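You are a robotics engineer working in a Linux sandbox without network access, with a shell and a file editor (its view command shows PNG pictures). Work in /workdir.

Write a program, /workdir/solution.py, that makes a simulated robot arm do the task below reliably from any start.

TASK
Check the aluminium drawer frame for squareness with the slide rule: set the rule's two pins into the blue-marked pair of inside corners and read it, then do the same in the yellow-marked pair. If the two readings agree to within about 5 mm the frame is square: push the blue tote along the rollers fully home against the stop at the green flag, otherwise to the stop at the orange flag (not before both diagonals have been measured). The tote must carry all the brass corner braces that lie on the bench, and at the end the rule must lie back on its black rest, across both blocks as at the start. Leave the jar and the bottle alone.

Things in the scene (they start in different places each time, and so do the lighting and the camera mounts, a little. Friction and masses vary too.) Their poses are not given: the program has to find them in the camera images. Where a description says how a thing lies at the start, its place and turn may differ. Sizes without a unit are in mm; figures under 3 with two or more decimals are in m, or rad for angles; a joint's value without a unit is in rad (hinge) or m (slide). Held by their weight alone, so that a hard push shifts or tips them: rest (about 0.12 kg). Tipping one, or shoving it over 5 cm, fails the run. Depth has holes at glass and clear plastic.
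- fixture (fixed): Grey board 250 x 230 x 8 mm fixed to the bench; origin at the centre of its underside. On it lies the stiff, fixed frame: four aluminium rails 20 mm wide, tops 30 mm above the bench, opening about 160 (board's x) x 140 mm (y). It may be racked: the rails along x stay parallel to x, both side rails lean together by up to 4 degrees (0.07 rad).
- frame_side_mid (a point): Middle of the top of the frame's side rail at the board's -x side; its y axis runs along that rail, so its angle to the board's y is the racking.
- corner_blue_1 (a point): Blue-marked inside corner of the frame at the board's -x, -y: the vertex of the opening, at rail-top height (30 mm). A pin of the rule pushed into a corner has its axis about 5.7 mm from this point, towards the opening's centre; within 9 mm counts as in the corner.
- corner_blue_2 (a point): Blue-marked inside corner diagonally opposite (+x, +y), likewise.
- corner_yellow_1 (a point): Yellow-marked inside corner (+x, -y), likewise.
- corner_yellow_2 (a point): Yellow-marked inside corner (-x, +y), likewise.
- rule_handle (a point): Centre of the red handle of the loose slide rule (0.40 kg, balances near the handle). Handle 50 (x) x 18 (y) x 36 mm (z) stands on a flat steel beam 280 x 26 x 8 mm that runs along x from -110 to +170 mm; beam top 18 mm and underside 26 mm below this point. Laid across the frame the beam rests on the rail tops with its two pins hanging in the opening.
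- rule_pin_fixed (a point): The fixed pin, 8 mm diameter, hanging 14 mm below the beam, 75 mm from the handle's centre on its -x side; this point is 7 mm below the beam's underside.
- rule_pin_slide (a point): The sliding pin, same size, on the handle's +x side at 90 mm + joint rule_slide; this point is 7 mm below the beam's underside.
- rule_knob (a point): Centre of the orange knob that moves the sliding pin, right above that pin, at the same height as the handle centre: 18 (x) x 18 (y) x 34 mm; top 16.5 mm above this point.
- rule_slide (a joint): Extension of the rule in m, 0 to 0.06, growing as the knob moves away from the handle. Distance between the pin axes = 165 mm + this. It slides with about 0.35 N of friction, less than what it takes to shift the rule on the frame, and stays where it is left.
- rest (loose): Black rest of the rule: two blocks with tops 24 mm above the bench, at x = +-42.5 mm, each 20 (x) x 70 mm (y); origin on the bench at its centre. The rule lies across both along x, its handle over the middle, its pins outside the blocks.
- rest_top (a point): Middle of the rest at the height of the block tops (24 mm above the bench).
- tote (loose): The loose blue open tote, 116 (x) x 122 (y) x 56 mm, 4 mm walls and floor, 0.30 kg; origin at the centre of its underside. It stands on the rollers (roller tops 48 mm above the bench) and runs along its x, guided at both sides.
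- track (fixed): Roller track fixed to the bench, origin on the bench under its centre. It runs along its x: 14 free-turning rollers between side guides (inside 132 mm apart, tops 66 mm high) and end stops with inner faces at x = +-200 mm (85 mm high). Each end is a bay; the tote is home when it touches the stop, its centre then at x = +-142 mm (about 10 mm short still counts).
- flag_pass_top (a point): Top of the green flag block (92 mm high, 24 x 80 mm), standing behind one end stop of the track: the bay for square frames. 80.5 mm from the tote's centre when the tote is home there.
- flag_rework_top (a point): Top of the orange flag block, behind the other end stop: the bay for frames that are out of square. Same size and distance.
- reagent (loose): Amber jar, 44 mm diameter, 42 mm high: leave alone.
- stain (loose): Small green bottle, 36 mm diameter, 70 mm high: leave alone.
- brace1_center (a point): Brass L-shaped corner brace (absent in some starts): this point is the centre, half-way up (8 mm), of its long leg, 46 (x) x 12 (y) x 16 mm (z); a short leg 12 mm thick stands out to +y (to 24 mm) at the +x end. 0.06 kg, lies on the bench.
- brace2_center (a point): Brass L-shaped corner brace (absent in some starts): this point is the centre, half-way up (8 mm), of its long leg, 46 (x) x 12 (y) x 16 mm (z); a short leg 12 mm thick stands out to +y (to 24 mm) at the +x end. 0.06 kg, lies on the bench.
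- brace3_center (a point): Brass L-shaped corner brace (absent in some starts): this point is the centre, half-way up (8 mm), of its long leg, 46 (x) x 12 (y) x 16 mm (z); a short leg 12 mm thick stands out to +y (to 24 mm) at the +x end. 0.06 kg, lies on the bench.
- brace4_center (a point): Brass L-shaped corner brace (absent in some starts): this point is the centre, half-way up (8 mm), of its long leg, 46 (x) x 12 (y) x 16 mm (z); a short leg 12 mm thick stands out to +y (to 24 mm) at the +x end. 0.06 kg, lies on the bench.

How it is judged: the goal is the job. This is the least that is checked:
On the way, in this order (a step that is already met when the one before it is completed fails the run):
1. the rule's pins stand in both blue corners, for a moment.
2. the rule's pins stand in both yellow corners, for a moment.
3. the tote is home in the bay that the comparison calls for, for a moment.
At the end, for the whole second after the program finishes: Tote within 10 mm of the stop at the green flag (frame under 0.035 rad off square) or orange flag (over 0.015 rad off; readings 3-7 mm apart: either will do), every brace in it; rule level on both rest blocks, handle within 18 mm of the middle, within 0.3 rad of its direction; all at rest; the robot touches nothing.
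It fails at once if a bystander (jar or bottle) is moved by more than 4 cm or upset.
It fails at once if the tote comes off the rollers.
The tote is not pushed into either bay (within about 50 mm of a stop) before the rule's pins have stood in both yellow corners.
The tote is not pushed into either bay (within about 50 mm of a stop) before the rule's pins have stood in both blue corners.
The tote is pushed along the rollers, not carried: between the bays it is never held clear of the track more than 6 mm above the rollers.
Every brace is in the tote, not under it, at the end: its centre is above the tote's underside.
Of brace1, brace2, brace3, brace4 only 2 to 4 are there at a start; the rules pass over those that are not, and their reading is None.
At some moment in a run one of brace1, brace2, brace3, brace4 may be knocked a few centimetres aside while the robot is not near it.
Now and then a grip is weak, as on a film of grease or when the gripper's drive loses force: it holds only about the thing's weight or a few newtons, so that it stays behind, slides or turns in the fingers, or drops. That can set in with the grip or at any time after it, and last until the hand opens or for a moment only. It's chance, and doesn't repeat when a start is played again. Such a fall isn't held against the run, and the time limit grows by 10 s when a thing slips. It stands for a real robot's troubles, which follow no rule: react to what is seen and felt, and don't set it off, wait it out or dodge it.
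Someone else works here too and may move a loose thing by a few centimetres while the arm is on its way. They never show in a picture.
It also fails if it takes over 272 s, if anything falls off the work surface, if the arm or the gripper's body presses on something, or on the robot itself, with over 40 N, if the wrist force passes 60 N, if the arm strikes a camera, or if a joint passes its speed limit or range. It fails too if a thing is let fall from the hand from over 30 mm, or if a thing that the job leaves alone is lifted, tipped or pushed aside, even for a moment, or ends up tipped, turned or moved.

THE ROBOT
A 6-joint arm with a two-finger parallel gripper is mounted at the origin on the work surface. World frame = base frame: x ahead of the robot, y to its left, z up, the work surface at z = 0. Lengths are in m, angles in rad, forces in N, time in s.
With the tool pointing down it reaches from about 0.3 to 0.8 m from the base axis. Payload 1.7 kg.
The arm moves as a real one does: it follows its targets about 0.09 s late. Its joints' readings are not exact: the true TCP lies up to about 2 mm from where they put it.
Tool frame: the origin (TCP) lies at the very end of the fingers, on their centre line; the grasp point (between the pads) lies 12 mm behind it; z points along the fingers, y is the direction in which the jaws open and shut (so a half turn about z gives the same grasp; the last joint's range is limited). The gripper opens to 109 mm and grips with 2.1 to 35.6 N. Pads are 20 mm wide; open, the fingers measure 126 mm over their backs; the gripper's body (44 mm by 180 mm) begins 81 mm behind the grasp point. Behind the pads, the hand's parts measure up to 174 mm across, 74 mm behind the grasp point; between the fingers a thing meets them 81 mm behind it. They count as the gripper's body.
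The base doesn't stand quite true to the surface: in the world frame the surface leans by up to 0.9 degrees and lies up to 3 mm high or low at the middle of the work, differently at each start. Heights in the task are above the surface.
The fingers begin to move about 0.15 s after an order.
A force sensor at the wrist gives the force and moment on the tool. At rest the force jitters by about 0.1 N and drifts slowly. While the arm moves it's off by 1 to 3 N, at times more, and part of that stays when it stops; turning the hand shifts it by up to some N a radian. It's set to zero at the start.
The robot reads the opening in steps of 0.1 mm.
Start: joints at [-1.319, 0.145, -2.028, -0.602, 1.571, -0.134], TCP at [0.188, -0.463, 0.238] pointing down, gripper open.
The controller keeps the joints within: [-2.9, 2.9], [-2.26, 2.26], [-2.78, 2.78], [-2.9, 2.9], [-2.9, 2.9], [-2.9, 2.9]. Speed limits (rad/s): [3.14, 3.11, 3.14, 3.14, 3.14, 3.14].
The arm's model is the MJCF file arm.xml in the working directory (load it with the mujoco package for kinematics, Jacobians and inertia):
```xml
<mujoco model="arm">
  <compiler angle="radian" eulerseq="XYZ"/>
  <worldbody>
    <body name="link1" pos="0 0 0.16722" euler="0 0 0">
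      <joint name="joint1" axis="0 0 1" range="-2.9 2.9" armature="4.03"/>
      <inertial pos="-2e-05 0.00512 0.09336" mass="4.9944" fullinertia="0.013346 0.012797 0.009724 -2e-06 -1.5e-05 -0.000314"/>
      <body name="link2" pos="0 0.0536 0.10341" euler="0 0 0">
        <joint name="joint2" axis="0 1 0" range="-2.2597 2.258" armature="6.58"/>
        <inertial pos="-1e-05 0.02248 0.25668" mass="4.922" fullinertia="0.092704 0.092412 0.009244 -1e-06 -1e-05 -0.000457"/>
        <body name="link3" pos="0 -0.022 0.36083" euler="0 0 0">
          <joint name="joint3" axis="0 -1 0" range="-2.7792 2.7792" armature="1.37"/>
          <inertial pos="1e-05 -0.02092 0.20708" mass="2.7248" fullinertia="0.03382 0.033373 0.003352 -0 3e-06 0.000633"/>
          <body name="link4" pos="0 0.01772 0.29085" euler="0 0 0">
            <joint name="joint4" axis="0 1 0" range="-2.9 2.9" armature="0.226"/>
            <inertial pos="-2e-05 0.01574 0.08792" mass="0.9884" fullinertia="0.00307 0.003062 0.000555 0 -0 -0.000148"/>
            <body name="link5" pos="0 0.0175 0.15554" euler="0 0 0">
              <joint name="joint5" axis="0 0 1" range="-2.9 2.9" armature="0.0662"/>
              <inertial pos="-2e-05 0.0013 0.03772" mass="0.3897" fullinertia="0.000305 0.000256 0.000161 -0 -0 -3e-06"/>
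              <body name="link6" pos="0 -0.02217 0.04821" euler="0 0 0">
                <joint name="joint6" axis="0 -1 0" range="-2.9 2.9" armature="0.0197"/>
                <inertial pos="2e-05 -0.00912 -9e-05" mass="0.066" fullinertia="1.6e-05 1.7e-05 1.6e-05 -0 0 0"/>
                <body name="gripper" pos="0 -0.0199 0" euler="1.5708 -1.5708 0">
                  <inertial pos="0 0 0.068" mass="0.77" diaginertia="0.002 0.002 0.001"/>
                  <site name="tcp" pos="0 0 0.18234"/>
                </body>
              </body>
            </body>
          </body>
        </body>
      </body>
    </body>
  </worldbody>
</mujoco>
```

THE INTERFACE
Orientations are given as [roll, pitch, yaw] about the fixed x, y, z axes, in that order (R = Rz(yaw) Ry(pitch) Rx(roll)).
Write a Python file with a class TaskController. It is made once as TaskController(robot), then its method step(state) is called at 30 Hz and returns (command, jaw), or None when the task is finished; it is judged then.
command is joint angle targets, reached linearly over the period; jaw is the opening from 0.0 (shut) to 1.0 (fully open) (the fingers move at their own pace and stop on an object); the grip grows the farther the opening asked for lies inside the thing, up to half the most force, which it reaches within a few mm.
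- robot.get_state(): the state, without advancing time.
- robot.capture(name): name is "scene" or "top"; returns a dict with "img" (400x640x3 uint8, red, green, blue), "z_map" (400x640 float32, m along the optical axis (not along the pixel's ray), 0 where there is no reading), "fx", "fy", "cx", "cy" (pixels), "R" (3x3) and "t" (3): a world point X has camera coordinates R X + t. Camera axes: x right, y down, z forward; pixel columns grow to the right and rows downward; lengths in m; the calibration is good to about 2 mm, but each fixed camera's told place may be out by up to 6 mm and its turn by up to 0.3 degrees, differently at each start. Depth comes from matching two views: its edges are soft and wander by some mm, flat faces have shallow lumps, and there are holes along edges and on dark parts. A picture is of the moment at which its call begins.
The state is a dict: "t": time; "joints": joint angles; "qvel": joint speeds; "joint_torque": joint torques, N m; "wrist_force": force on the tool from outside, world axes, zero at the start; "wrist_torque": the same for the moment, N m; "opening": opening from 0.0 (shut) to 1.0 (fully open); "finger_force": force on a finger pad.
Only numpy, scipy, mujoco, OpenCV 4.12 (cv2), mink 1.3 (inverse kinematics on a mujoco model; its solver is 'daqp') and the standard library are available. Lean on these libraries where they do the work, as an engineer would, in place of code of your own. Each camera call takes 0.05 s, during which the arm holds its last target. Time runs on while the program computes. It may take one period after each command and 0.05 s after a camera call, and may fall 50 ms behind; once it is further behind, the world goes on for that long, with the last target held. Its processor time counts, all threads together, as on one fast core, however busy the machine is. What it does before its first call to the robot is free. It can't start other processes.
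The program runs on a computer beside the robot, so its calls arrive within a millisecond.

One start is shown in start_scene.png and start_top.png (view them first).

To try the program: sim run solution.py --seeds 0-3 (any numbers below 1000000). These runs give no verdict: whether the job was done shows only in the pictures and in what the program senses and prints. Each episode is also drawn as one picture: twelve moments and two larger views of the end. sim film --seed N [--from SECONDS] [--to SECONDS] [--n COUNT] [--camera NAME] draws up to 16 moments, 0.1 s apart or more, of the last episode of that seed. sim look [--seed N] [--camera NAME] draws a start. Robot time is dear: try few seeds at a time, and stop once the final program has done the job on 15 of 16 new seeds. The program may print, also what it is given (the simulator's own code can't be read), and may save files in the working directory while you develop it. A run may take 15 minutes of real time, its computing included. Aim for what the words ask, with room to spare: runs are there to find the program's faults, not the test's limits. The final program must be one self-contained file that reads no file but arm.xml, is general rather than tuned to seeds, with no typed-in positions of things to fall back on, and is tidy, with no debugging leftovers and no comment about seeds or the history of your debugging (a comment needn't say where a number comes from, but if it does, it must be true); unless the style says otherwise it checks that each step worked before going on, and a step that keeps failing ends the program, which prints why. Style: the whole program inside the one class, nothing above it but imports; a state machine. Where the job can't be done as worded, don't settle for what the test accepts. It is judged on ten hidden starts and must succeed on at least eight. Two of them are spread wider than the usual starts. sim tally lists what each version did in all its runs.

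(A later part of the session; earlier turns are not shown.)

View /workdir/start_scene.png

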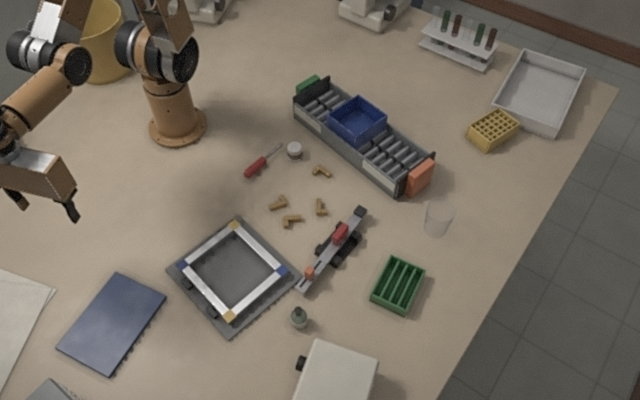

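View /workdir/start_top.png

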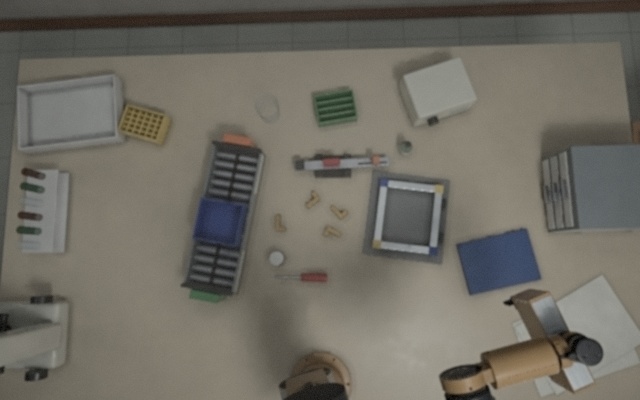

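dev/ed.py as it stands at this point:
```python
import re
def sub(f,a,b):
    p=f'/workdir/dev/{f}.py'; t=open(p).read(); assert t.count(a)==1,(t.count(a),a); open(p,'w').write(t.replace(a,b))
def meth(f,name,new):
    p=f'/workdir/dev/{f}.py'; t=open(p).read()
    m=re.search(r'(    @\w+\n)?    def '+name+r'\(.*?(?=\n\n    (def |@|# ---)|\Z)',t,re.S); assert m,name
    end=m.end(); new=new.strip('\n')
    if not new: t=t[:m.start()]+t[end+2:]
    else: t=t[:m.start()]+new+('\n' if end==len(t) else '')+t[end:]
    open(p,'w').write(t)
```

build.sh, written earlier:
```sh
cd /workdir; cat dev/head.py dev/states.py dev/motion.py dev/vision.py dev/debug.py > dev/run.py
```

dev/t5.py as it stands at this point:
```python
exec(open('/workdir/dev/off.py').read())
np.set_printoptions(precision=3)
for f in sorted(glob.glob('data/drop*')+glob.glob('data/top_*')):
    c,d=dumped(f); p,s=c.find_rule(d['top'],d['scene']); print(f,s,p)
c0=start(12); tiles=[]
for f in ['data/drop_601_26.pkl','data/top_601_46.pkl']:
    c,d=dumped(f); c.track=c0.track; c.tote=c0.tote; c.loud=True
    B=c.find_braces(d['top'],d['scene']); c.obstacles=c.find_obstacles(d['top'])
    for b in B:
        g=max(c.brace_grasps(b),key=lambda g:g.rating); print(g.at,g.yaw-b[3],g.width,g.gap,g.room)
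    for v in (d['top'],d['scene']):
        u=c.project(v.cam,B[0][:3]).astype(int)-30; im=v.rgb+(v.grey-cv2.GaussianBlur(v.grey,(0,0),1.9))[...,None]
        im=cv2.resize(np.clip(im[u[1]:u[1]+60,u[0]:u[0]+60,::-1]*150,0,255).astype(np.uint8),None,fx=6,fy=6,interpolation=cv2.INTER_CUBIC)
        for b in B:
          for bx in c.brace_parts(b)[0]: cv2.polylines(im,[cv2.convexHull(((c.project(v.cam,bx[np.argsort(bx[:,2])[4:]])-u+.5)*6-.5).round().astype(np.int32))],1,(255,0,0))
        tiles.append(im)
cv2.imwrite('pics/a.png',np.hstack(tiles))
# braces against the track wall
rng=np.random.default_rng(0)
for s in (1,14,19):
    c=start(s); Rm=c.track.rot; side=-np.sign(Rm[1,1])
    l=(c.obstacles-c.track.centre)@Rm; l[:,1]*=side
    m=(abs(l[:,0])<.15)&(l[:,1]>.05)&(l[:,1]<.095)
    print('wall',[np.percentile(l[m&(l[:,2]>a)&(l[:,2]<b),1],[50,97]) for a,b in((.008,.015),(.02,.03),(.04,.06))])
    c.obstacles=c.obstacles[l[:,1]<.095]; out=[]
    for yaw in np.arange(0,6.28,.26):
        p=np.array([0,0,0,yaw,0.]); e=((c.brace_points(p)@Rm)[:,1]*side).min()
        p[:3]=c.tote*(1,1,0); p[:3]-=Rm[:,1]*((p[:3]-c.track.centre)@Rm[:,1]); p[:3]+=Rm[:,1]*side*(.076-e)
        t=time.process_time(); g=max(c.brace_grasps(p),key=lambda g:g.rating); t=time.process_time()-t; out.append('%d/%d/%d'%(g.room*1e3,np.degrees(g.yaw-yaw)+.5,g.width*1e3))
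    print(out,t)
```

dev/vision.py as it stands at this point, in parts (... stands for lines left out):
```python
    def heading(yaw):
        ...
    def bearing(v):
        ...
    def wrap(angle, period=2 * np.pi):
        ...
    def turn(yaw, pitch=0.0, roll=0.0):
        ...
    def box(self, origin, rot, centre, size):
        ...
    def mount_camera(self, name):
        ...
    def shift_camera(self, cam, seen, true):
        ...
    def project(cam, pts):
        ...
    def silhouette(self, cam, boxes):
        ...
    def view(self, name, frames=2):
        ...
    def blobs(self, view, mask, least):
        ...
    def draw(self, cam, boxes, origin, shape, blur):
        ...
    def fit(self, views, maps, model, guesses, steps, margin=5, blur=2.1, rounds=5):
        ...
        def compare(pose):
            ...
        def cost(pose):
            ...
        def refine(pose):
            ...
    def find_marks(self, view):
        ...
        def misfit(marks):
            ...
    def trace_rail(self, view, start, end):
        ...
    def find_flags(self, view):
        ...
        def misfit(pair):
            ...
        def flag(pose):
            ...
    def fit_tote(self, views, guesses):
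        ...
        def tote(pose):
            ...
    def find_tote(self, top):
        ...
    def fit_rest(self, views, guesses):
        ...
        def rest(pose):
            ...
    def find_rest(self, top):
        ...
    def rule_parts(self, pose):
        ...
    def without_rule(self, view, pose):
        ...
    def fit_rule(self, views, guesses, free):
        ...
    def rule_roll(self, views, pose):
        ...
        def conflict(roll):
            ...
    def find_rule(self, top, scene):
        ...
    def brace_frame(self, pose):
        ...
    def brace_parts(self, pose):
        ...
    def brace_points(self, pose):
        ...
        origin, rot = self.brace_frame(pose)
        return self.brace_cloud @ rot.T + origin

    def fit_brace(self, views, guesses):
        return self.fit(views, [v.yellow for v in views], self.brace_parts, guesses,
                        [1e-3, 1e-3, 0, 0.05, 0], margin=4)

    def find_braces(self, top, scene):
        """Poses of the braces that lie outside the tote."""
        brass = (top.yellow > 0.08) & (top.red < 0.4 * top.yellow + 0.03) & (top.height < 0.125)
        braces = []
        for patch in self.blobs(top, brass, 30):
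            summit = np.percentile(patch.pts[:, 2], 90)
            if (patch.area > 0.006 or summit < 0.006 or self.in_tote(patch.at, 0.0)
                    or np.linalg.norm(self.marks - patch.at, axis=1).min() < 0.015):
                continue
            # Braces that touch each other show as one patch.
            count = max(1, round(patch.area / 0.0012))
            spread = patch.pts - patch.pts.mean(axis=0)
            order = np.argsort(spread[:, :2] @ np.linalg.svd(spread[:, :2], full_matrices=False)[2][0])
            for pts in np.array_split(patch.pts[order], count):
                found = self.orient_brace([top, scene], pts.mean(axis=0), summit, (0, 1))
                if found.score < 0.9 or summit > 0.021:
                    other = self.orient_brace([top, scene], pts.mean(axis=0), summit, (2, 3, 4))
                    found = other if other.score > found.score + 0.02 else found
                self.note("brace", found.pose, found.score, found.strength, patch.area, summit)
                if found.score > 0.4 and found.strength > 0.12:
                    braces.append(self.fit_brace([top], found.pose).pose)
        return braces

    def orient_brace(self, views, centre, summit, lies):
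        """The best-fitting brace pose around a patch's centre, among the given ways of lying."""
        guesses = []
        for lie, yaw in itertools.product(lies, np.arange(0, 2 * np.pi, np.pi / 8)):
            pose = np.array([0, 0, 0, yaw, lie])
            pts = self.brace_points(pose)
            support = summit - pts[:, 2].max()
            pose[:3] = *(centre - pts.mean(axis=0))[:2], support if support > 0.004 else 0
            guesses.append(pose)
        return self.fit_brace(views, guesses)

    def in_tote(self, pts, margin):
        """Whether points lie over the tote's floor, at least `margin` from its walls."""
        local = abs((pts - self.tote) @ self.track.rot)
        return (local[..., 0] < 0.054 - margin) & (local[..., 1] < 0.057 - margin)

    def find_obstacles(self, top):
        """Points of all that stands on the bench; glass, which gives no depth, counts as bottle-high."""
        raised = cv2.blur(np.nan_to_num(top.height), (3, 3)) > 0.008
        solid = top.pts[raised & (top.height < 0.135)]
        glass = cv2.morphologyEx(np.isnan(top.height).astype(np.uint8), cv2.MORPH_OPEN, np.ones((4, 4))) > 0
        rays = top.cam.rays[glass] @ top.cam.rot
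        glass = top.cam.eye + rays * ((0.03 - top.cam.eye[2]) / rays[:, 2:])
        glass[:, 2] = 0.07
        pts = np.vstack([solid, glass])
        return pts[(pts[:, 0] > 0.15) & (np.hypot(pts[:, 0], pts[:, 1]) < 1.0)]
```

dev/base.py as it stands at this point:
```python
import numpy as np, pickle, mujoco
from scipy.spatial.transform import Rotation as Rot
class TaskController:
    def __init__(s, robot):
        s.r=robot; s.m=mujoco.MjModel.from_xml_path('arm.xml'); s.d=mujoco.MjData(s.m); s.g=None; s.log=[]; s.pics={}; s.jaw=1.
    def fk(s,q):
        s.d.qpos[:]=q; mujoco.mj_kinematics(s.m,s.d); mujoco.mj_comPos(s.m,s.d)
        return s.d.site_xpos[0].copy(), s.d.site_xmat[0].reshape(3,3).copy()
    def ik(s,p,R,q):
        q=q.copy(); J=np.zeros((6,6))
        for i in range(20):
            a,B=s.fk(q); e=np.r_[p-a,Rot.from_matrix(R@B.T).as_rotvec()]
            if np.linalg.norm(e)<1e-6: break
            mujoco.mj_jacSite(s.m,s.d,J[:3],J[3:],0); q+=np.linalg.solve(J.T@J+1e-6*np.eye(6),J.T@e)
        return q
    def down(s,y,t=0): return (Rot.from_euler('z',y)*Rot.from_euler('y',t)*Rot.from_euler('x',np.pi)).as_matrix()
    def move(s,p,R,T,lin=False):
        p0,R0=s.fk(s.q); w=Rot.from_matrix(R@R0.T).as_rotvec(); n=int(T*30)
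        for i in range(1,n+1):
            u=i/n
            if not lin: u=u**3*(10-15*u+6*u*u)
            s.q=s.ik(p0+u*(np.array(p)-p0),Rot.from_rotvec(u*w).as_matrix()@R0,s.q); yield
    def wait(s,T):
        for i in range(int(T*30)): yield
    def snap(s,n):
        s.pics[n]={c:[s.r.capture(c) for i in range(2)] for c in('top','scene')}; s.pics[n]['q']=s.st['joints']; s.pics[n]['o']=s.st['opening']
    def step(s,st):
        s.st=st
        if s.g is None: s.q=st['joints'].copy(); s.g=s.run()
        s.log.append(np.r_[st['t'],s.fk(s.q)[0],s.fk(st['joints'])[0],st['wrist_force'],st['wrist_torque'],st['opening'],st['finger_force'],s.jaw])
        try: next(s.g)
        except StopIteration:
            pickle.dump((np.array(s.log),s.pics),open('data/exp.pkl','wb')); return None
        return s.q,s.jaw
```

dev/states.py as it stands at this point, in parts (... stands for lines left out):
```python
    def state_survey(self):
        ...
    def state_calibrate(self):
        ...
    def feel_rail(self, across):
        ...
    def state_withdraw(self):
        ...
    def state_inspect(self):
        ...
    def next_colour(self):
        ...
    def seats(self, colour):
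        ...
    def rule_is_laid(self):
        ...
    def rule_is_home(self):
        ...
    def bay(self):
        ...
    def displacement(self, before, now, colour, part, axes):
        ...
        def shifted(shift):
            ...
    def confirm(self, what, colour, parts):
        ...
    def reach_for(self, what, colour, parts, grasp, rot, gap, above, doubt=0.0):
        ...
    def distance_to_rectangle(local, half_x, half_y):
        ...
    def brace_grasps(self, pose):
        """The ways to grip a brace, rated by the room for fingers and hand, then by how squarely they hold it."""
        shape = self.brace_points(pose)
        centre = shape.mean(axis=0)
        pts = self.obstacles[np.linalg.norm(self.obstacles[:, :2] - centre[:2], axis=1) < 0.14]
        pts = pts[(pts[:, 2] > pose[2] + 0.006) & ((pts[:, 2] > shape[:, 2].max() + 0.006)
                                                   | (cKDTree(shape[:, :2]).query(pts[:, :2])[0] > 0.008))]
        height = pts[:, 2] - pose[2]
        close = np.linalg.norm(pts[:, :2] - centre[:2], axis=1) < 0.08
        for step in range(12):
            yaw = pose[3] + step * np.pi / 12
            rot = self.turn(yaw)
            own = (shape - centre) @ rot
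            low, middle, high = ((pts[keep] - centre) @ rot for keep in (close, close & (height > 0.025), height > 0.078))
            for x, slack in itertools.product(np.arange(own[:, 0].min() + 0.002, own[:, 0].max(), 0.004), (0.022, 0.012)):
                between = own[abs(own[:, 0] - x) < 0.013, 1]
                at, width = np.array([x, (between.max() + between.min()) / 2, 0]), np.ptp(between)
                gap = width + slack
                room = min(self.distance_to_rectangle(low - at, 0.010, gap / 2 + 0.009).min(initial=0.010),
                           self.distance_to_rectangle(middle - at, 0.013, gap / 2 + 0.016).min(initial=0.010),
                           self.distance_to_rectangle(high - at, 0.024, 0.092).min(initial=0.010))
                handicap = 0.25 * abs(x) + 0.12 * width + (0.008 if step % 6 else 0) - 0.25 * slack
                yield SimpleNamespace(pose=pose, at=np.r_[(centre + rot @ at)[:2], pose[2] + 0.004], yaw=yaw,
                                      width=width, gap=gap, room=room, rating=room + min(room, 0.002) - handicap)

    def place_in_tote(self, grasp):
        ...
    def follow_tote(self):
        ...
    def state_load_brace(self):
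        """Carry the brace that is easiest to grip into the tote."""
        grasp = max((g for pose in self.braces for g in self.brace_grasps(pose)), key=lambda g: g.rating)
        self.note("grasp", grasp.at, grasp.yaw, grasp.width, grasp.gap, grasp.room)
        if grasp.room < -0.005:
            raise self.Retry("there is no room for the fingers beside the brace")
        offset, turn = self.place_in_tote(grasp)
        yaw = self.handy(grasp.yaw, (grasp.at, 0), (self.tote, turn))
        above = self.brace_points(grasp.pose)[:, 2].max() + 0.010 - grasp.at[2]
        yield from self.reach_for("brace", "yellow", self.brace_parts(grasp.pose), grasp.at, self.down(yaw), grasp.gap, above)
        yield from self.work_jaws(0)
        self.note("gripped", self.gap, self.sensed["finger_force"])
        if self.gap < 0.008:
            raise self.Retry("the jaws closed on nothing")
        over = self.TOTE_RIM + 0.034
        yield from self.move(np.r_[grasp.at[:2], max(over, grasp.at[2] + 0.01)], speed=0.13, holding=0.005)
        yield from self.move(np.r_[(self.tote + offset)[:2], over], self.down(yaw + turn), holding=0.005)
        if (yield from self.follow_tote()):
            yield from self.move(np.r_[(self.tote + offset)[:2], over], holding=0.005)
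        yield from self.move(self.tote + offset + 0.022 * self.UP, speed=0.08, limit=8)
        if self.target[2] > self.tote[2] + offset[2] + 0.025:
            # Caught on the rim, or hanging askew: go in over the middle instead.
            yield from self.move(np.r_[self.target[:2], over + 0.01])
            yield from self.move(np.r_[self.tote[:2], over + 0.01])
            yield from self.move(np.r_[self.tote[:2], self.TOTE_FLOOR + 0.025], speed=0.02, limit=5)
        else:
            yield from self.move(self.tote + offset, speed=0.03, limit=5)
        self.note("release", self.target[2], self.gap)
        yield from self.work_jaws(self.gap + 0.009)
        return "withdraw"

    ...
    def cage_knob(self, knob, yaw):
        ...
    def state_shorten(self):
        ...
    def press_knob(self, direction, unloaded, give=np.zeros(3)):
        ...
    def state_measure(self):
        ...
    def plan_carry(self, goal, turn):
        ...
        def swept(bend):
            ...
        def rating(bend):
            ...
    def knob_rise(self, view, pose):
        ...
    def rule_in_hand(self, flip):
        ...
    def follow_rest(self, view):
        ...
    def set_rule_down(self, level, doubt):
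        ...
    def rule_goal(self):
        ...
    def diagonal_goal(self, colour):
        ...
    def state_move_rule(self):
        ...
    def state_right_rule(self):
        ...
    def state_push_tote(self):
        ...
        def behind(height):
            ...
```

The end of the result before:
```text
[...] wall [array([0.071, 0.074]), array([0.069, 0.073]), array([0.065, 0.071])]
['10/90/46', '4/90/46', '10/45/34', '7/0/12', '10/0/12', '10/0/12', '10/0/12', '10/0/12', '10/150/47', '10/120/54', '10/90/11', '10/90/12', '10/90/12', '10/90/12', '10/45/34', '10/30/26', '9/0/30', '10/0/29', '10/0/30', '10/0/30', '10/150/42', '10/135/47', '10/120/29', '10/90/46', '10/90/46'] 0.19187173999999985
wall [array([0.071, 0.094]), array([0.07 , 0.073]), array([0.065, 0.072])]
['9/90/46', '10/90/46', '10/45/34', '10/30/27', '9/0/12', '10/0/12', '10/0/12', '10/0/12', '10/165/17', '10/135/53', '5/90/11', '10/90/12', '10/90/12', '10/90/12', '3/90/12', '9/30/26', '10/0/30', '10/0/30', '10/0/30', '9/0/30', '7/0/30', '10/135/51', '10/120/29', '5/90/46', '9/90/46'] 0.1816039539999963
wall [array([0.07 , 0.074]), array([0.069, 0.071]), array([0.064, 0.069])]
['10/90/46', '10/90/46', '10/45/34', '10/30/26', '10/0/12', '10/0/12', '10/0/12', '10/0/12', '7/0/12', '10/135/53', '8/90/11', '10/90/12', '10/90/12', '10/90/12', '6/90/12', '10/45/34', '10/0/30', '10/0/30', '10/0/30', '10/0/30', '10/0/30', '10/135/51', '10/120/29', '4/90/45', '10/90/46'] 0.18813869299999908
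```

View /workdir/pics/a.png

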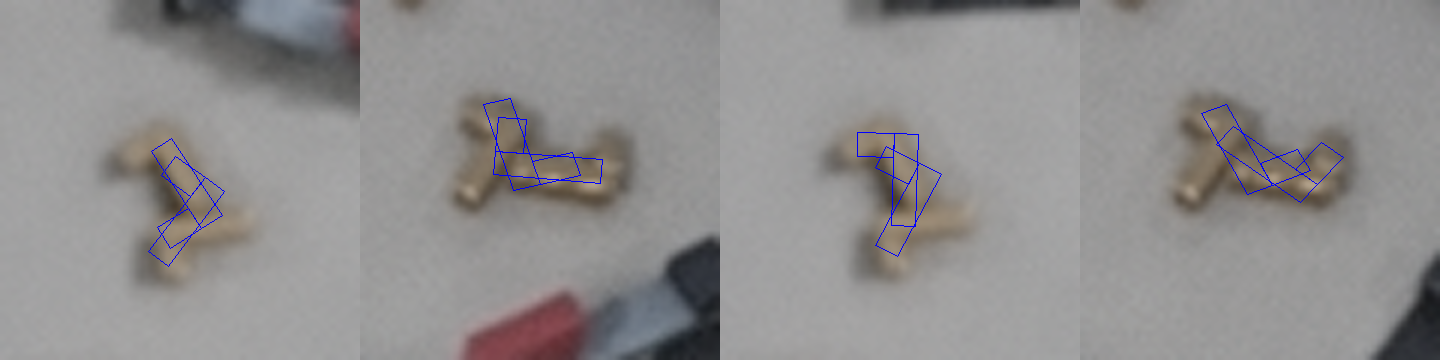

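```bash
cd /workdir; python - <<'E'
import sys; sys.path.insert(0,'dev')
from ed import *
meth('vision','fit_brace','''
    def fit_braces(self, views, guesses):
        """Fit one brace, or several at once whose poses are strung together."""
        def braces(poses):
            return [[box for pose in poses.reshape(-1, 5) for box in self.brace_parts(pose)[0]]]

        steps = np.tile([1e-3, 1e-3, 0, 0.05, 0], np.shape(guesses)[-1] // 5)
        return self.fit(views, [v.yellow for v in views], braces, guesses, steps, margin=4)
''')
meth('vision','find_braces','''
    def find_braces(self, top, scene):
        """Poses of the braces that lie outside the tote."""
        brass = (top.yellow > 0.07) & (top.red < 0.4 * top.yellow + 0.03) & (top.height < 0.125)
        braces = []
        for patch in self.blobs(top, brass, 30):
            summit = np.percentile(patch.pts[:, 2], 90)
            if (patch.area > 0.0055 or summit < 0.006 or self.in_tote(patch.at, 0.0)
                    or np.linalg.norm(self.marks - patch.at, axis=1).min() < 0.015):
                continue
            cluster = self.split_cluster(top, patch) if patch.area > 0.0016 and summit < 0.021 else []
            if len(cluster) > 1:
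                found = self.fit_braces([top, scene], np.ravel(cluster))
            else:
                found = self.orient_brace([top, scene], patch, summit, (0, 1))
                if found.score < 0.9 or summit > 0.021:
                    other = self.orient_brace([top, scene], patch, summit, (2, 3, 4))
                    found = other if other.score > found.score + 0.02 else found
            self.note("brace", found.pose, found.score, found.strength, patch.area, summit)
            if found.score > 0.3 and found.strength > 0.1:
                braces += list(self.fit_braces([top], found.pose).pose.reshape(-1, 5))
        return braces

    def split_cluster(self, top, patch):
        """Rough poses of flat braces that touch each other: the fewest templates that add up to the patch."""
        centre = np.r_[patch.pts[:, :2].mean(axis=0), 0]
        axis = np.arange(-24, 25) * 0.003
        grid = np.array([(x, y, 0) for x in axis for y in axis]) + centre
        distance = cKDTree(patch.pts[:, :2]).query(grid[:, :2])[0]
        samples, places = grid[distance < 0.012], grid[distance < 0.003]
        pixels = self.project(top.cam, samples + 0.011 * self.UP)
        seen = ndimage.map_coordinates(top.yellow, [pixels[:, 1], pixels[:, 0]], order=1)
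        cells = np.rint((samples - places[:, None])[..., :2] / 0.003).astype(int).clip(-24, 24) + 24
        poses, templates = [], []
        for yaw, lie in itertools.product(np.arange(24) * np.pi / 12, (0, 1)):
            local = (grid - centre) @ self.brace_frame(np.array([0, 0, 0, yaw, lie]))[1]
            cover = sum(np.prod(ndtr((np.divide(size, 2) - (local - at)) / 0.007)[:, :2]
                                - ndtr((-np.divide(size, 2) - (local - at)) / 0.007)[:, :2], axis=1)
                        for at, size in self.BRACE_LEGS).reshape(49, 49).astype(np.float32)
            templates.append(cover[cells[..., 0], cells[..., 1]])
            poses += [[*place, yaw, lie] for place in places]
        templates = np.vstack(templates)
        keep = np.argsort(-templates @ seen)[:2500]
        templates, poses = templates[keep], np.array(poses)[keep]
        overlap, match = templates @ templates.T, templates @ seen
        own = np.diag(overlap)

        def best_pair(fixed):
            """The two templates that, added to the fixed ones, explain most; and what is left unexplained."""
            energy = own + 2 * overlap[fixed].sum(axis=0)
            explained = ((match + match[:, None] + match[fixed].sum()) ** 2
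                         / (energy + energy[:, None] + 2 * overlap + overlap[np.ix_(fixed, fixed)].sum()))
            return fixed + list(np.unravel_index(explained.argmax(), explained.shape)), seen @ seen - explained.max()

        chosen, left = [np.argmax(match ** 2 / own)], seen @ seen - np.max(match ** 2 / own)
        for count in (2, 3, 4):
            trial = chosen
            for _ in range(count - 1):
                trial, less = best_pair(trial[len(trial) - count + 2:])
            if less > 0.6 * left:
                break
            chosen, left = trial, less
        return poses[chosen]
''')
meth('vision','orient_brace','''
    def orient_brace(self, views, patch, summit, lies):
        """The best-fitting pose of a single brace on a patch, among the given ways of lying."""
        guesses = []
        for lie, yaw in itertools.product(lies, np.arange(16) * np.pi / 8):
            pose = np.array([0, 0, 0, yaw, lie])
            pts = self.brace_points(pose)
            support = summit - pts[:, 2].max()
            pose[:3] = *(patch.pts.mean(axis=0) - pts.mean(axis=0))[:2], support if support > 0.004 else 0
            guesses.append(pose)
        return self.fit_braces(views, guesses)
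''')
sub('head','from scipy.spatial.transform import Rotation\n','from scipy.spatial.transform import Rotation\nfrom scipy.special import ndtr\n')
sub('states','''        height = pts[:, 2] - pose[2]
''','''        pts = np.vstack([pts] + [self.brace_points(other) for other in self.braces if other is not pose])
        height = pts[:, 2] - pose[2]
''')
sub('states','(0.008 if step % 6 else 0)','(0.011 if step % 6 else 0)')
sub('states','''        if self.gap < 0.008:
            raise self.Retry("the jaws closed on nothing")
''','''        if self.gap < 0.008:
            raise self.Retry("the jaws closed on nothing")
        if abs(self.gap - grasp.width) > 0.002:
            # It has turned between the fingers: keep well clear of the walls and of the other braces.
            offset = max(offset[2], self.TOTE_FLOOR + 0.025) * self.UP
''')
E
sed -i 's/    B=c.find_braces(d\[.top.\],d\[.scene.\]); c.obstacles/    t=time.process_time(); B=c.braces=c.find_braces(d["top"],d["scene"]); print("time",time.process_time()-t); c.obstacles/; /^# braces against/,$d' dev/t5.py; python dev/t5.py | tail -14
```

View /workdir/pics/a.png

```text
data/top_613_45.pkl None [ 0.517 -0.249  0.064 -2.589  0.077  0.     0.002]
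data/top_613_58.pkl 0.03 [ 0.525 -0.262  0.056 -2.597  0.     0.     0.002]
brace [0.538 0.016 0.    1.645 0.    0.566 0.029 0.    0.438 0.   ] 0.9825992410574896 0.22121671964901546 0.0026057075009188425 0.013186931610107422
brace [0.449 0.084 0.    1.713 0.   ] 0.9877903746666626 0.21964210768337575 0.0012568312751661326 0.012999939918518066
time 3.161543599999998
[0.517 0.032 0.004] 1.5707963267948963 0.012000000000000007 0.034 0.01
[0.565 0.038 0.004] 0.0 0.030000000000000027 0.052000000000000025 0.009792533923049644
[0.45  0.079 0.004] 0.0 0.012000000000000052 0.03400000000000005 0.01
brace [0.538 0.016 0.    1.648 0.    0.566 0.029 0.    0.44  0.   ] 0.9826089288524066 0.2219258919546306 0.002555859807095166 0.013669967651367188
brace [0.449 0.084 0.    1.707 0.   ] 0.9880592108076749 0.2206929547916394 0.0012467665361999614 0.014098465442657474
time 2.116844613999998
[0.516 0.032 0.004] 1.5707963267948966 0.011999999999999997 0.033999999999999996 0.01
[0.565 0.038 0.004] 0.0 0.030000000000000006 0.052000000000000005 0.00995293689645029
[0.45  0.079 0.004] 0.0 0.012000000000000042 0.034000000000000044 0.01
```

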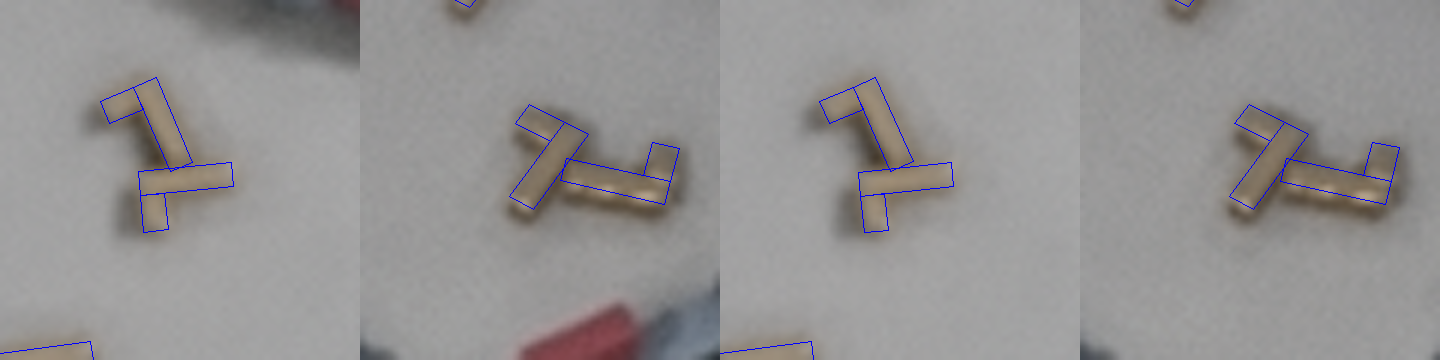

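```bash
cd /workdir; sh dev/build.sh; cat > dev/show.sh <<'E'
grep -E 'seed [0-9]+:|peaks|PEAK|FAST|WALL|s\] | zero | press |rest shift|set down|home|Traceback|Error|line ' $1 | cut -c1-200
E
time sim run dev/run.py --seeds 3,5,6,12 > dev/o3.txt; sh dev/show.sh dev/o3.txt
```

```text
seed 3: ran (213.64 s, 2.88 s of it while the program computed)
  peaks (forces smoothed over 0.04 s; joint_speed as a share of its limit): {'wrist_N': 29.08, 'joint_speed': 0.66}; upsets: ['brace1 was moved 25 mm at 7.1 s', 'brace4 knocked at 37.3 s']
        16.5 PEAK calibrate 31.3570 5.5833
        75.0 set down 0.0020 [-0.3849  0.2519  3.7332]
        89.5 set down -0.0041 [-1.0318  0.5214  5.3885]
       107.7 set down 0.0009 [-1.7136  1.3959  5.0076]
    [108.2 s] move_rule: the rule slipped in the fingers
       120.0 set down -0.0002 [-0.9511  0.3724  5.11  ]
       128.5 press 0.1244 -0.5006 [-5.3748  0.3573  1.6091]
       129.9 press 0.1244 -0.5000 [-5.0952  0.072   0.4314]
       133.1 press -0.0822 0.5005 [-5.0013  0.6575 -0.4539]
       134.5 press -0.0821 0.5005 [-5.0361 -1.3272  0.7134]
       135.6 zero -0.0004 reading 0.2072 0.2067
    [137.0 s] blue diagonal: 207.2 mm between the pins
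       152.9 set down -0.0041 [-0.7019  0.5494  5.3625]
       165.2 set down -0.0002 [-0.2508  0.5309  3.4047]
       174.6 press -0.5887 -0.1148 [-5.6234  0.0319 -1.5575]
       175.8 press -0.5887 -0.1148 [-5.7559 -0.2671 -0.2476]
       178.6 press 0.6195 0.1152 [-5.2516  3.261   4.4275]
       179.9 press 0.6196 0.1150 [-5.3232 -1.5927 -0.5102]
       181.0 zero -0.0006 reading 0.1959 0.1945
    [182.2 s] yellow diagonal: 195.9 mm between the pins
       193.6 rest shift [-0.0012 -0.0063  0.0002] 0.5219 0.4215
       195.9 set down 0.0007 [-1.2624  0.2551  4.81  ]
    [199.1 s] readings 11.3 mm apart: tote to the orange flag
       209.3 home 0.0016
    [212.3 s] done: braces loaded, rule on its rest, tote home
    WALL 774 s, captures 92 in 116 s
seed 5: ran (170.12 s, 2.4 s of it while the program computed)
  peaks (forces smoothed over 0.04 s; joint_speed as a share of its limit): {'wrist_N': 15.11, 'joint_speed': 0.66}; upsets: ['brace4 knocked at 56.1 s']
        74.0 set down -0.0008 [-1.3632  0.3435  5.6947]
        82.7 press 0.2457 -0.4524 [-5.0131  0.3358  2.9905]
        84.2 press 0.2458 -0.4519 [-5.0653  0.113  -1.6697]
        87.4 press -0.2030 0.4505 [-5.7618  0.5398 -3.5771]
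        88.9 press -0.2031 0.4512 [-5.3558  0.1564  1.4236]
        89.9 zero -0.0007 reading 0.2078 0.2067
    [ 91.4 s] blue diagonal: 207.8 mm between the pins
       107.8 set down -0.0041 [-3.2553  0.8242  4.5361]
    [108.4 s] move_rule: the rule slipped in the fingers
       122.0 set down -0.0001 [-0.881   0.531   5.5535]
       131.1 press -0.5580 -0.2411 [-5.3728 -0.1039 -1.5561]
       132.3 press -0.5581 -0.2411 [-5.7504 -0.804   0.6414]
       135.1 press 0.5883 0.2414 [-5.755   0.2758  4.587 ]
       136.4 press 0.5883 0.2414 [-5.8458 -0.4606 -1.7325]
       137.5 zero -0.0003 reading 0.1953 0.1945
    [138.7 s] yellow diagonal: 195.3 mm between the pins
       149.1 rest shift [ 0.0011 -0.0063  0.0027] 0.3755 0.4875
       152.5 set down 0.0007 [-0.7124 -0.5322  4.9714]
    [155.9 s] readings 12.5 mm apart: tote to the orange flag
       165.8 home 0.0006
    [168.8 s] done: braces loaded, rule on its rest, tote home
    WALL 710 s, captures 71 in 91 s
seed 6: ran (138.16 s, 2.27 s of it while the program computed)
  peaks (forces smoothed over 0.04 s; joint_speed as a share of its limit): {'wrist_N': 10.57, 'joint_speed': 0.66}; upsets: ['brace3 knocked at 28.7 s']
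        59.6 set down -0.0006 [-0.9146  0.3897  5.6078]
        68.4 press 0.1277 -0.4889 [-5.0786  0.4943  1.6512]
        69.9 press 0.1277 -0.4884 [-5.5571 -0.0368 -0.4392]
        72.8 press -0.0981 0.4887 [-5.9476  0.4312 -0.6965]
        74.2 press -0.0981 0.4886 [-5.2754 -2.2188  0.9723]
        75.3 zero -0.0006 reading 0.1947 0.1935
    [ 76.5 s] blue diagonal: 194.7 mm between the pins
        90.3 set down -0.0000 [-0.2699  0.3182  5.5588]
        99.4 press -0.5726 -0.1253 [-5.2768 -0.1023 -1.0576]
       100.7 press -0.5726 -0.1252 [-6.2761 -0.1527  0.2981]
       104.0 press 0.6158 0.1255 [-5.4154 -1.2762  4.652 ]
       105.3 press 0.6158 0.1254 [-5.6685 -0.1684 -1.026 ]
       106.3 zero -0.0002 reading 0.2082 0.2071
    [107.8 s] yellow diagonal: 208.2 mm between the pins
       118.3 rest shift [ 0.0014 -0.0015 -0.0118] 0.4891 0.4387
       120.5 set down 0.0009 [-0.8775 -0.2284  3.9792]
    [123.8 s] readings 13.6 mm apart: tote to the orange flag
       133.7 home -0.0001
    [136.8 s] done: braces loaded, rule on its rest, tote home
    WALL 453 s, captures 59 in 79 s
seed 12: ran (139.87 s, 3.11 s of it while the program computed)
  peaks (forces smoothed over 0.04 s; joint_speed as a share of its limit): {'wrist_N': 28.77, 'joint_speed': 0.66}; upsets: ['brace2 knocked at 15.1 s']
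        16.2 PEAK calibrate 31.6375 5.5000
        63.3 set down -0.0002 [-0.8496  0.4256  5.1069]
        72.4 press 0.2438 -0.4479 [-5.4251  1.1127  3.0543]
        73.8 press 0.2438 -0.4474 [-5.1891  0.2301 -1.1509]
        76.9 press -0.2051 0.4469 [-5.2099  0.5682 -2.3938]
        78.4 press -0.2051 0.4477 [-6.1116  1.0507  3.4806]
        79.5 zero -0.0008 reading 0.2037 0.2023
    [ 80.9 s] blue diagonal: 203.7 mm between the pins
        93.3 set down -0.0001 [-0.3778  0.5982  5.9717]
       102.2 press -0.5518 -0.2413 [-5.4769  0.4068 -1.3245]
       103.5 press -0.5518 -0.2414 [-5.3332 -0.0526  0.7838]
       106.5 press 0.5862 0.2408 [-5.0506 -1.95    3.7006]
       107.8 press 0.5863 0.2406 [-5.3807 -1.4375 -0.856 ]
       108.8 zero -0.0000 reading 0.1995 0.1986
    [110.1 s] yellow diagonal: 199.5 mm between the pins
       120.5 rest shift [ 0.0001 -0.0029  0.0134] 0.3989 0.4170
       122.9 set down -0.0003 [-0.4102  0.2332  5.0522]
    [126.2 s] readings 4.2 mm apart: tote to the green flag
       135.7 home -0.0012
    [138.5 s] done: braces loaded, rule on its rest, tote home
    WALL 463 s, captures 60 in 78 s

real	13m13.480s
user	0m0.089s
sys	0m0.024s
```

```bash
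cd /workdir; awk '/^seed 3: /,/^seed 5: /' dev/o3.txt | awk '$1+0>60 && $1+0<170 || /^    \[/' | grep -v -e press -e '-> withdraw' -e '-> inspect' | cut -c1-150; echo;  awk '/^seed 5: /,/^seed 6: /' dev/o3.txt | awk '$1+0>90 && $1+0<124' | cut -c1-150; sim film --seed 3 --from 72 --to 108 --n 16
```

```text
        63.6 rule raw [ 0.6565 -0.0621  0.0489 -1.5533 -0.0034  0.      0.0068] 0.9919
        63.6 rule [ 0.6565 -0.0621  0.05   -1.5533  0.      0.      0.0068] 0.0240 tote [0.0193 0.0062 0.    ]
        64.0 -> move_rule
        64.0 carry [0. 0. 0.] 0.0450 0.0000
        64.0 knob rise [0.0036] 0.9865 1.0000 0.0360 0.0000
        65.9    part 0.1483 [0.0002 0.     0.    ] 0.9908 0.9940 0.9900
        65.9    part 0.1483 [ 0.0002 -0.0001  0.    ] 1.0000 1.0460 0.9879
        66.7    part 0.0810 [-0.0002  0.0021  0.    ] 0.7703 0.9980 0.9933
        66.7    part 0.0810 [ 0.0005 -0.0013  0.    ] 1.0000 0.7734 0.9775
        69.0 gripped 0.0179 17.7836
        70.0 knob rise [0.0018] 0.9742 1.0000 0.0179 17.7837
        72.1 knob rise [-0.0028] 0.9694 1.0000 0.0179 17.7996
        75.0 set down 0.0020 [-0.3849  0.2519  3.7332]
        77.7 rule raw [ 0.4865 -0.2383  0.051  -2.4181 -0.0167  0.      0.0066] 0.9900
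        77.7 rule [ 0.4865 -0.2383  0.051  -2.4181 -0.0167  0.      0.0066] None tote [0.0192 0.0061 0.    ]
        78.0 -> move_rule
        78.0 carry [0. 0. 0.] 0.0450 0.0000
        78.0 knob rise [0.004] 0.9677 1.0000 0.0399 0.0000
        79.3    part 0.1505 [-0.0013  0.0006  0.    ] 0.6747 0.8860 0.9925
        79.3    part 0.1505 [ 0.0003 -0.0002  0.    ] 1.0000 0.9219 0.9751
        80.2    part 0.0799 [-0.0006  0.0004  0.    ] 0.1030 0.8242 0.9884
        80.2    part 0.0799 [ 0.0007 -0.0004  0.    ] 1.0000 0.8572 0.9674
        83.7 gripped 0.0179 34.7130
        84.6 knob rise [0.004] 0.9310 1.0000 0.0179 34.3477
        85.5 knob rise [0.004] 0.9232 1.0000 0.0179 34.3513
        89.5 set down -0.0041 [-1.0318  0.5214  5.3885]
        92.1 rule raw [ 0.4796 -0.2323  0.051  -2.425  -0.0225  0.      0.0068] 0.9903
        92.1 rule [ 0.4796 -0.2323  0.051  -2.425  -0.0225  0.      0.0068] None tote [0.0192 0.006  0.    ]
        92.4 -> move_rule
        92.4 carry [0. 0. 0.] 0.0450 0.0000
        92.4 knob rise [0.0055] 0.9721 1.0000 0.0399 0.0000
        93.7    part 0.1503 [-0.0006  0.0005  0.    ] 0.7195 0.8973 0.9935
        93.7    part 0.1503 [ 0.0002 -0.0002  0.    ] 1.0000 0.9344 0.9727
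        94.5    part 0.0798 [0.0005 0.0005 0.    ] 0.0976 0.8014 0.9764
        94.5    part 0.0798 [ 0.0005 -0.0005  0.    ] 1.0000 0.8290 0.9632
        98.1 gripped 0.0179 35.3805
        99.3 knob rise [-0.0287] 0.9529 1.0000 0.0178 11.3810
       107.7 set down 0.0009 [-1.7136  1.3959  5.0076]
    [108.2 s] move_rule: the rule slipped in the fingers
       110.3 rule raw [ 0.4779 -0.2302  0.0523 -2.4536 -0.0119  0.      0.0072] 0.9897
       110.3 rule [ 0.4779 -0.2302  0.056  -2.4536  0.      0.      0.0072] 0.0300 tote [0.0192 0.0063 0.    ]
       110.7 -> move_rule
       110.7 carry [0. 0. 0.] 0.0450 0.0000
       110.7 knob rise [0.0027] 0.9731 1.0000 0.0400 0.0000
       111.9    part 0.1505 [-0.0006  0.0002  0.    ] 0.7593 0.9065 0.9929
       111.9    part 0.1505 [ 0.0002 -0.0004  0.    ] 1.0000 0.9331 0.9783
       112.8    part 0.0849 [-0.0004  0.0002  0.    ] 0.1700 0.8141 0.9870
       112.8    part 0.0849 [ 0.0004 -0.0005  0.    ] 1.0000 0.8557 0.9737
       115.2 gripped 0.0179 17.7900
       116.7 knob rise [0.0022] 0.9523 1.0000 0.0179 17.7896
       117.8 knob rise [0.0012] 0.9554 1.0000 0.0179 17.7884
       120.0 set down -0.0002 [-0.9511  0.3724  5.11  ]
       122.6 rule raw [ 0.4856 -0.2393  0.0517 -2.4228 -0.0205  0.      0.0064] 0.9900
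       122.6 rule [ 0.4856 -0.2393  0.056  -2.4228  0.      0.      0.0064] 0.0300 tote [0.0192 0.006  0.    ]
       122.9 laid [[0.0099 0.0015 0.026 ] [0.1813 0.0002 0.026 ]]
       122.9 -> measure
       123.7    part 0.1486 [-0.0001 -0.      0.    ] 1.0000 1.0090 0.9922
       123.7    part 0.1486 [ 0.0002 -0.      0.    ] 1.0000 0.9902 0.9800
       124.5    part 0.0848 [-0.0001 -0.      0.    ] 1.0000 1.0117 0.9932
       124.5    part 0.0848 [ 0.0004 -0.0001  0.    ] 0.9188 0.7973 0.9764
       135.6 zero -0.0004 reading 0.2072 0.2067
    [137.0 s] blue diagonal: 207.2 mm between the pins
       138.7 rule raw [ 0.4932 -0.2328  0.051  -2.416  -0.0261  0.      0.0064] 0.9901
       138.7 rule [ 0.4932 -0.2328  0.051  -2.416  -0.0261  0.      0.0064] None tote [0.0193 0.0063 0.    ]
       139.1 -> move_rule
       139.1 carry [0. 0. 0.] 0.0450 0.0000
       139.1 knob rise [0.0038] 0.9770 1.0000 0.0360 0.0000
       141.0    part 0.1492 [-0.0011  0.0006  0.    ] 0.6344 0.8745 0.9923
       141.0    part 0.1492 [ 0.0001 -0.0002  0.    ] 1.0000 0.9575 0.9809
       141.9    part 0.0796 [0.0004 0.0008 0.    ] 0.0731 0.7590 0.9665
       141.9    part 0.0796 [ 0.0005 -0.0004  0.    ] 1.0000 0.8573 0.9744
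       145.4 gripped 0.0180 39.9674
       146.3 knob rise [0.0008] 0.9456 1.0000 0.0179 38.6523
       149.0 knob rise [0.002] 0.9715 1.0000 0.0179 38.6580
       152.9 set down -0.0041 [-0.7019  0.5494  5.3625]
       155.7 rule raw [ 0.4691 -0.2344  0.0567 -0.7074  0.0061  0.      0.0081] 0.9887
       155.7 rule [ 0.4691 -0.2344  0.056  -0.7074  0.      0.      0.0081] 0.0300 tote [0.0192 0.0062 0.    ]
       156.0 laid [[0.0098 0.0113 0.026 ] [0.1829 0.0111 0.026 ]]
       156.0 -> move_rule
       156.0 carry [0. 0. 0.] 0.0450 0.0000
       156.0 knob rise [0.0034] 0.9696 1.0000 0.0519 0.0000
       157.2    part 0.1487 [ 0.0002 -0.0001  0.    ] 1.0000 0.9795 0.9943
       157.2    part 0.1487 [ 0.0001 -0.0001  0.    ] 1.0000 0.9750 0.9878
       158.1    part 0.0867 [-0.0014  0.0011  0.    ] 0.9673 0.8274 0.9652
       158.1    part 0.0867 [-0.     -0.0001  0.    ] 1.0000 0.9940 0.9892
       160.5 gripped 0.0180 17.7923
       162.0 knob rise [0.0028] 0.9730 1.0000 0.0180 17.7511
       163.2 knob rise [0.0028] 0.9746 1.0000 0.0180 17.7510
       165.2 set down -0.0002 [-0.2508  0.5309  3.4047]
       167.5 rule raw [ 0.4631 -0.2428  0.056  -0.709   0.0021  0.      0.0083] 0.9888
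       167.5 rule [ 0.4631 -0.2428  0.056  -0.709   0.      0.      0.0083] 0.0300 tote [0.0193 0.0063 0.    ]
       167.8 laid [[0.0107 0.0011 0.026 ] [0.1839 0.0006 0.026 ]]
       167.8 -> measure
       169.5    part 0.1485 [0.004 0.004 0.   ] 0.0007 0.6188 0.2969
       169.5    part 0.1485 [ 0.0075 -0.0054  0.    ] 0.4072 0.3255 0.9594
    [182.2 s] yellow diagonal: 195.9 mm between the pins
    [199.1 s] readings 11.3 mm apart: tote to the orange flag
    [212.3 s] done: braces loaded, rule on its rest, tote home

        91.4 -> withdraw
        93.2 -> inspect
        93.2 rule raw [ 0.5327 -0.1825  0.0542 -2.5413 -0.0132  0.      0.0072] 0.9775
        93.2 rule [ 0.5327 -0.1825  0.056  -2.5413  0.      0.      0.0072] 0.0300 tote [0.0192 0.0022 0.    ]
        93.5 -> move_rule
        93.5 carry [0. 0. 0.] 0.0450 0.0000
        93.5 knob rise [-0.0027] 0.9501 1.0000 0.0360 0.0000
        95.7    part 0.1494 [-0.0013  0.0007  0.    ] 0.6658 0.9005 0.9725
        95.7    part 0.1494 [0.0001 0.     0.    ] 1.0000 0.9808 0.9619
        96.5    part 0.0849 [0.002  0.0007 0.    ] 0.1220 0.6313 0.9067
        96.5    part 0.0849 [-0.0002  0.0001  0.    ] 1.0000 0.9700 0.9626
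        98.2 gripped 0.0179 17.7691
        99.7 knob rise [-0.0285] 0.9530 1.0000 0.0176 17.8008
       107.8 set down -0.0041 [-3.2553  0.8242  4.5361]
       108.4 -> withdraw
       111.4 -> inspect
       111.4 rule raw [ 0.5309 -0.1835  0.054  -2.5418 -0.0095  0.      0.0069] 0.9783
       111.4 rule [ 0.5309 -0.1835  0.056  -2.5418  0.      0.      0.0069] 0.0300 tote [0.0193 0.0027 0.    ]
       111.8 -> move_rule
       111.8 carry [0. 0. 0.] 0.0450 0.0000
       111.8 knob rise [-0.0023] 0.9584 1.0000 0.0399 0.0000
       113.9    part 0.1512 [-0.0013  0.0007  0.    ] 0.6631 0.9075 0.9758
       113.9    part 0.1512 [0.0001 0.     0.    ] 1.0000 0.9840 0.9687
       114.7    part 0.0846 [0.0008 0.0002 0.    ] 0.1136 0.7266 0.9085
       114.7    part 0.0846 [0.0001 0.0002 0.    ] 1.0000 0.9671 0.9694
       116.5 gripped 0.0179 17.7953
       117.2 knob rise [-0.0009] 0.9499 1.0000 0.0179 17.7954
       119.9 knob rise [-0.0004] 0.9167 1.0000 0.0179 17.7955
       122.0 set down -0.0001 [-0.881   0.531   5.5535]
       122.5 -> withdraw
picture: /workdir/pics/part_0_3.png
```

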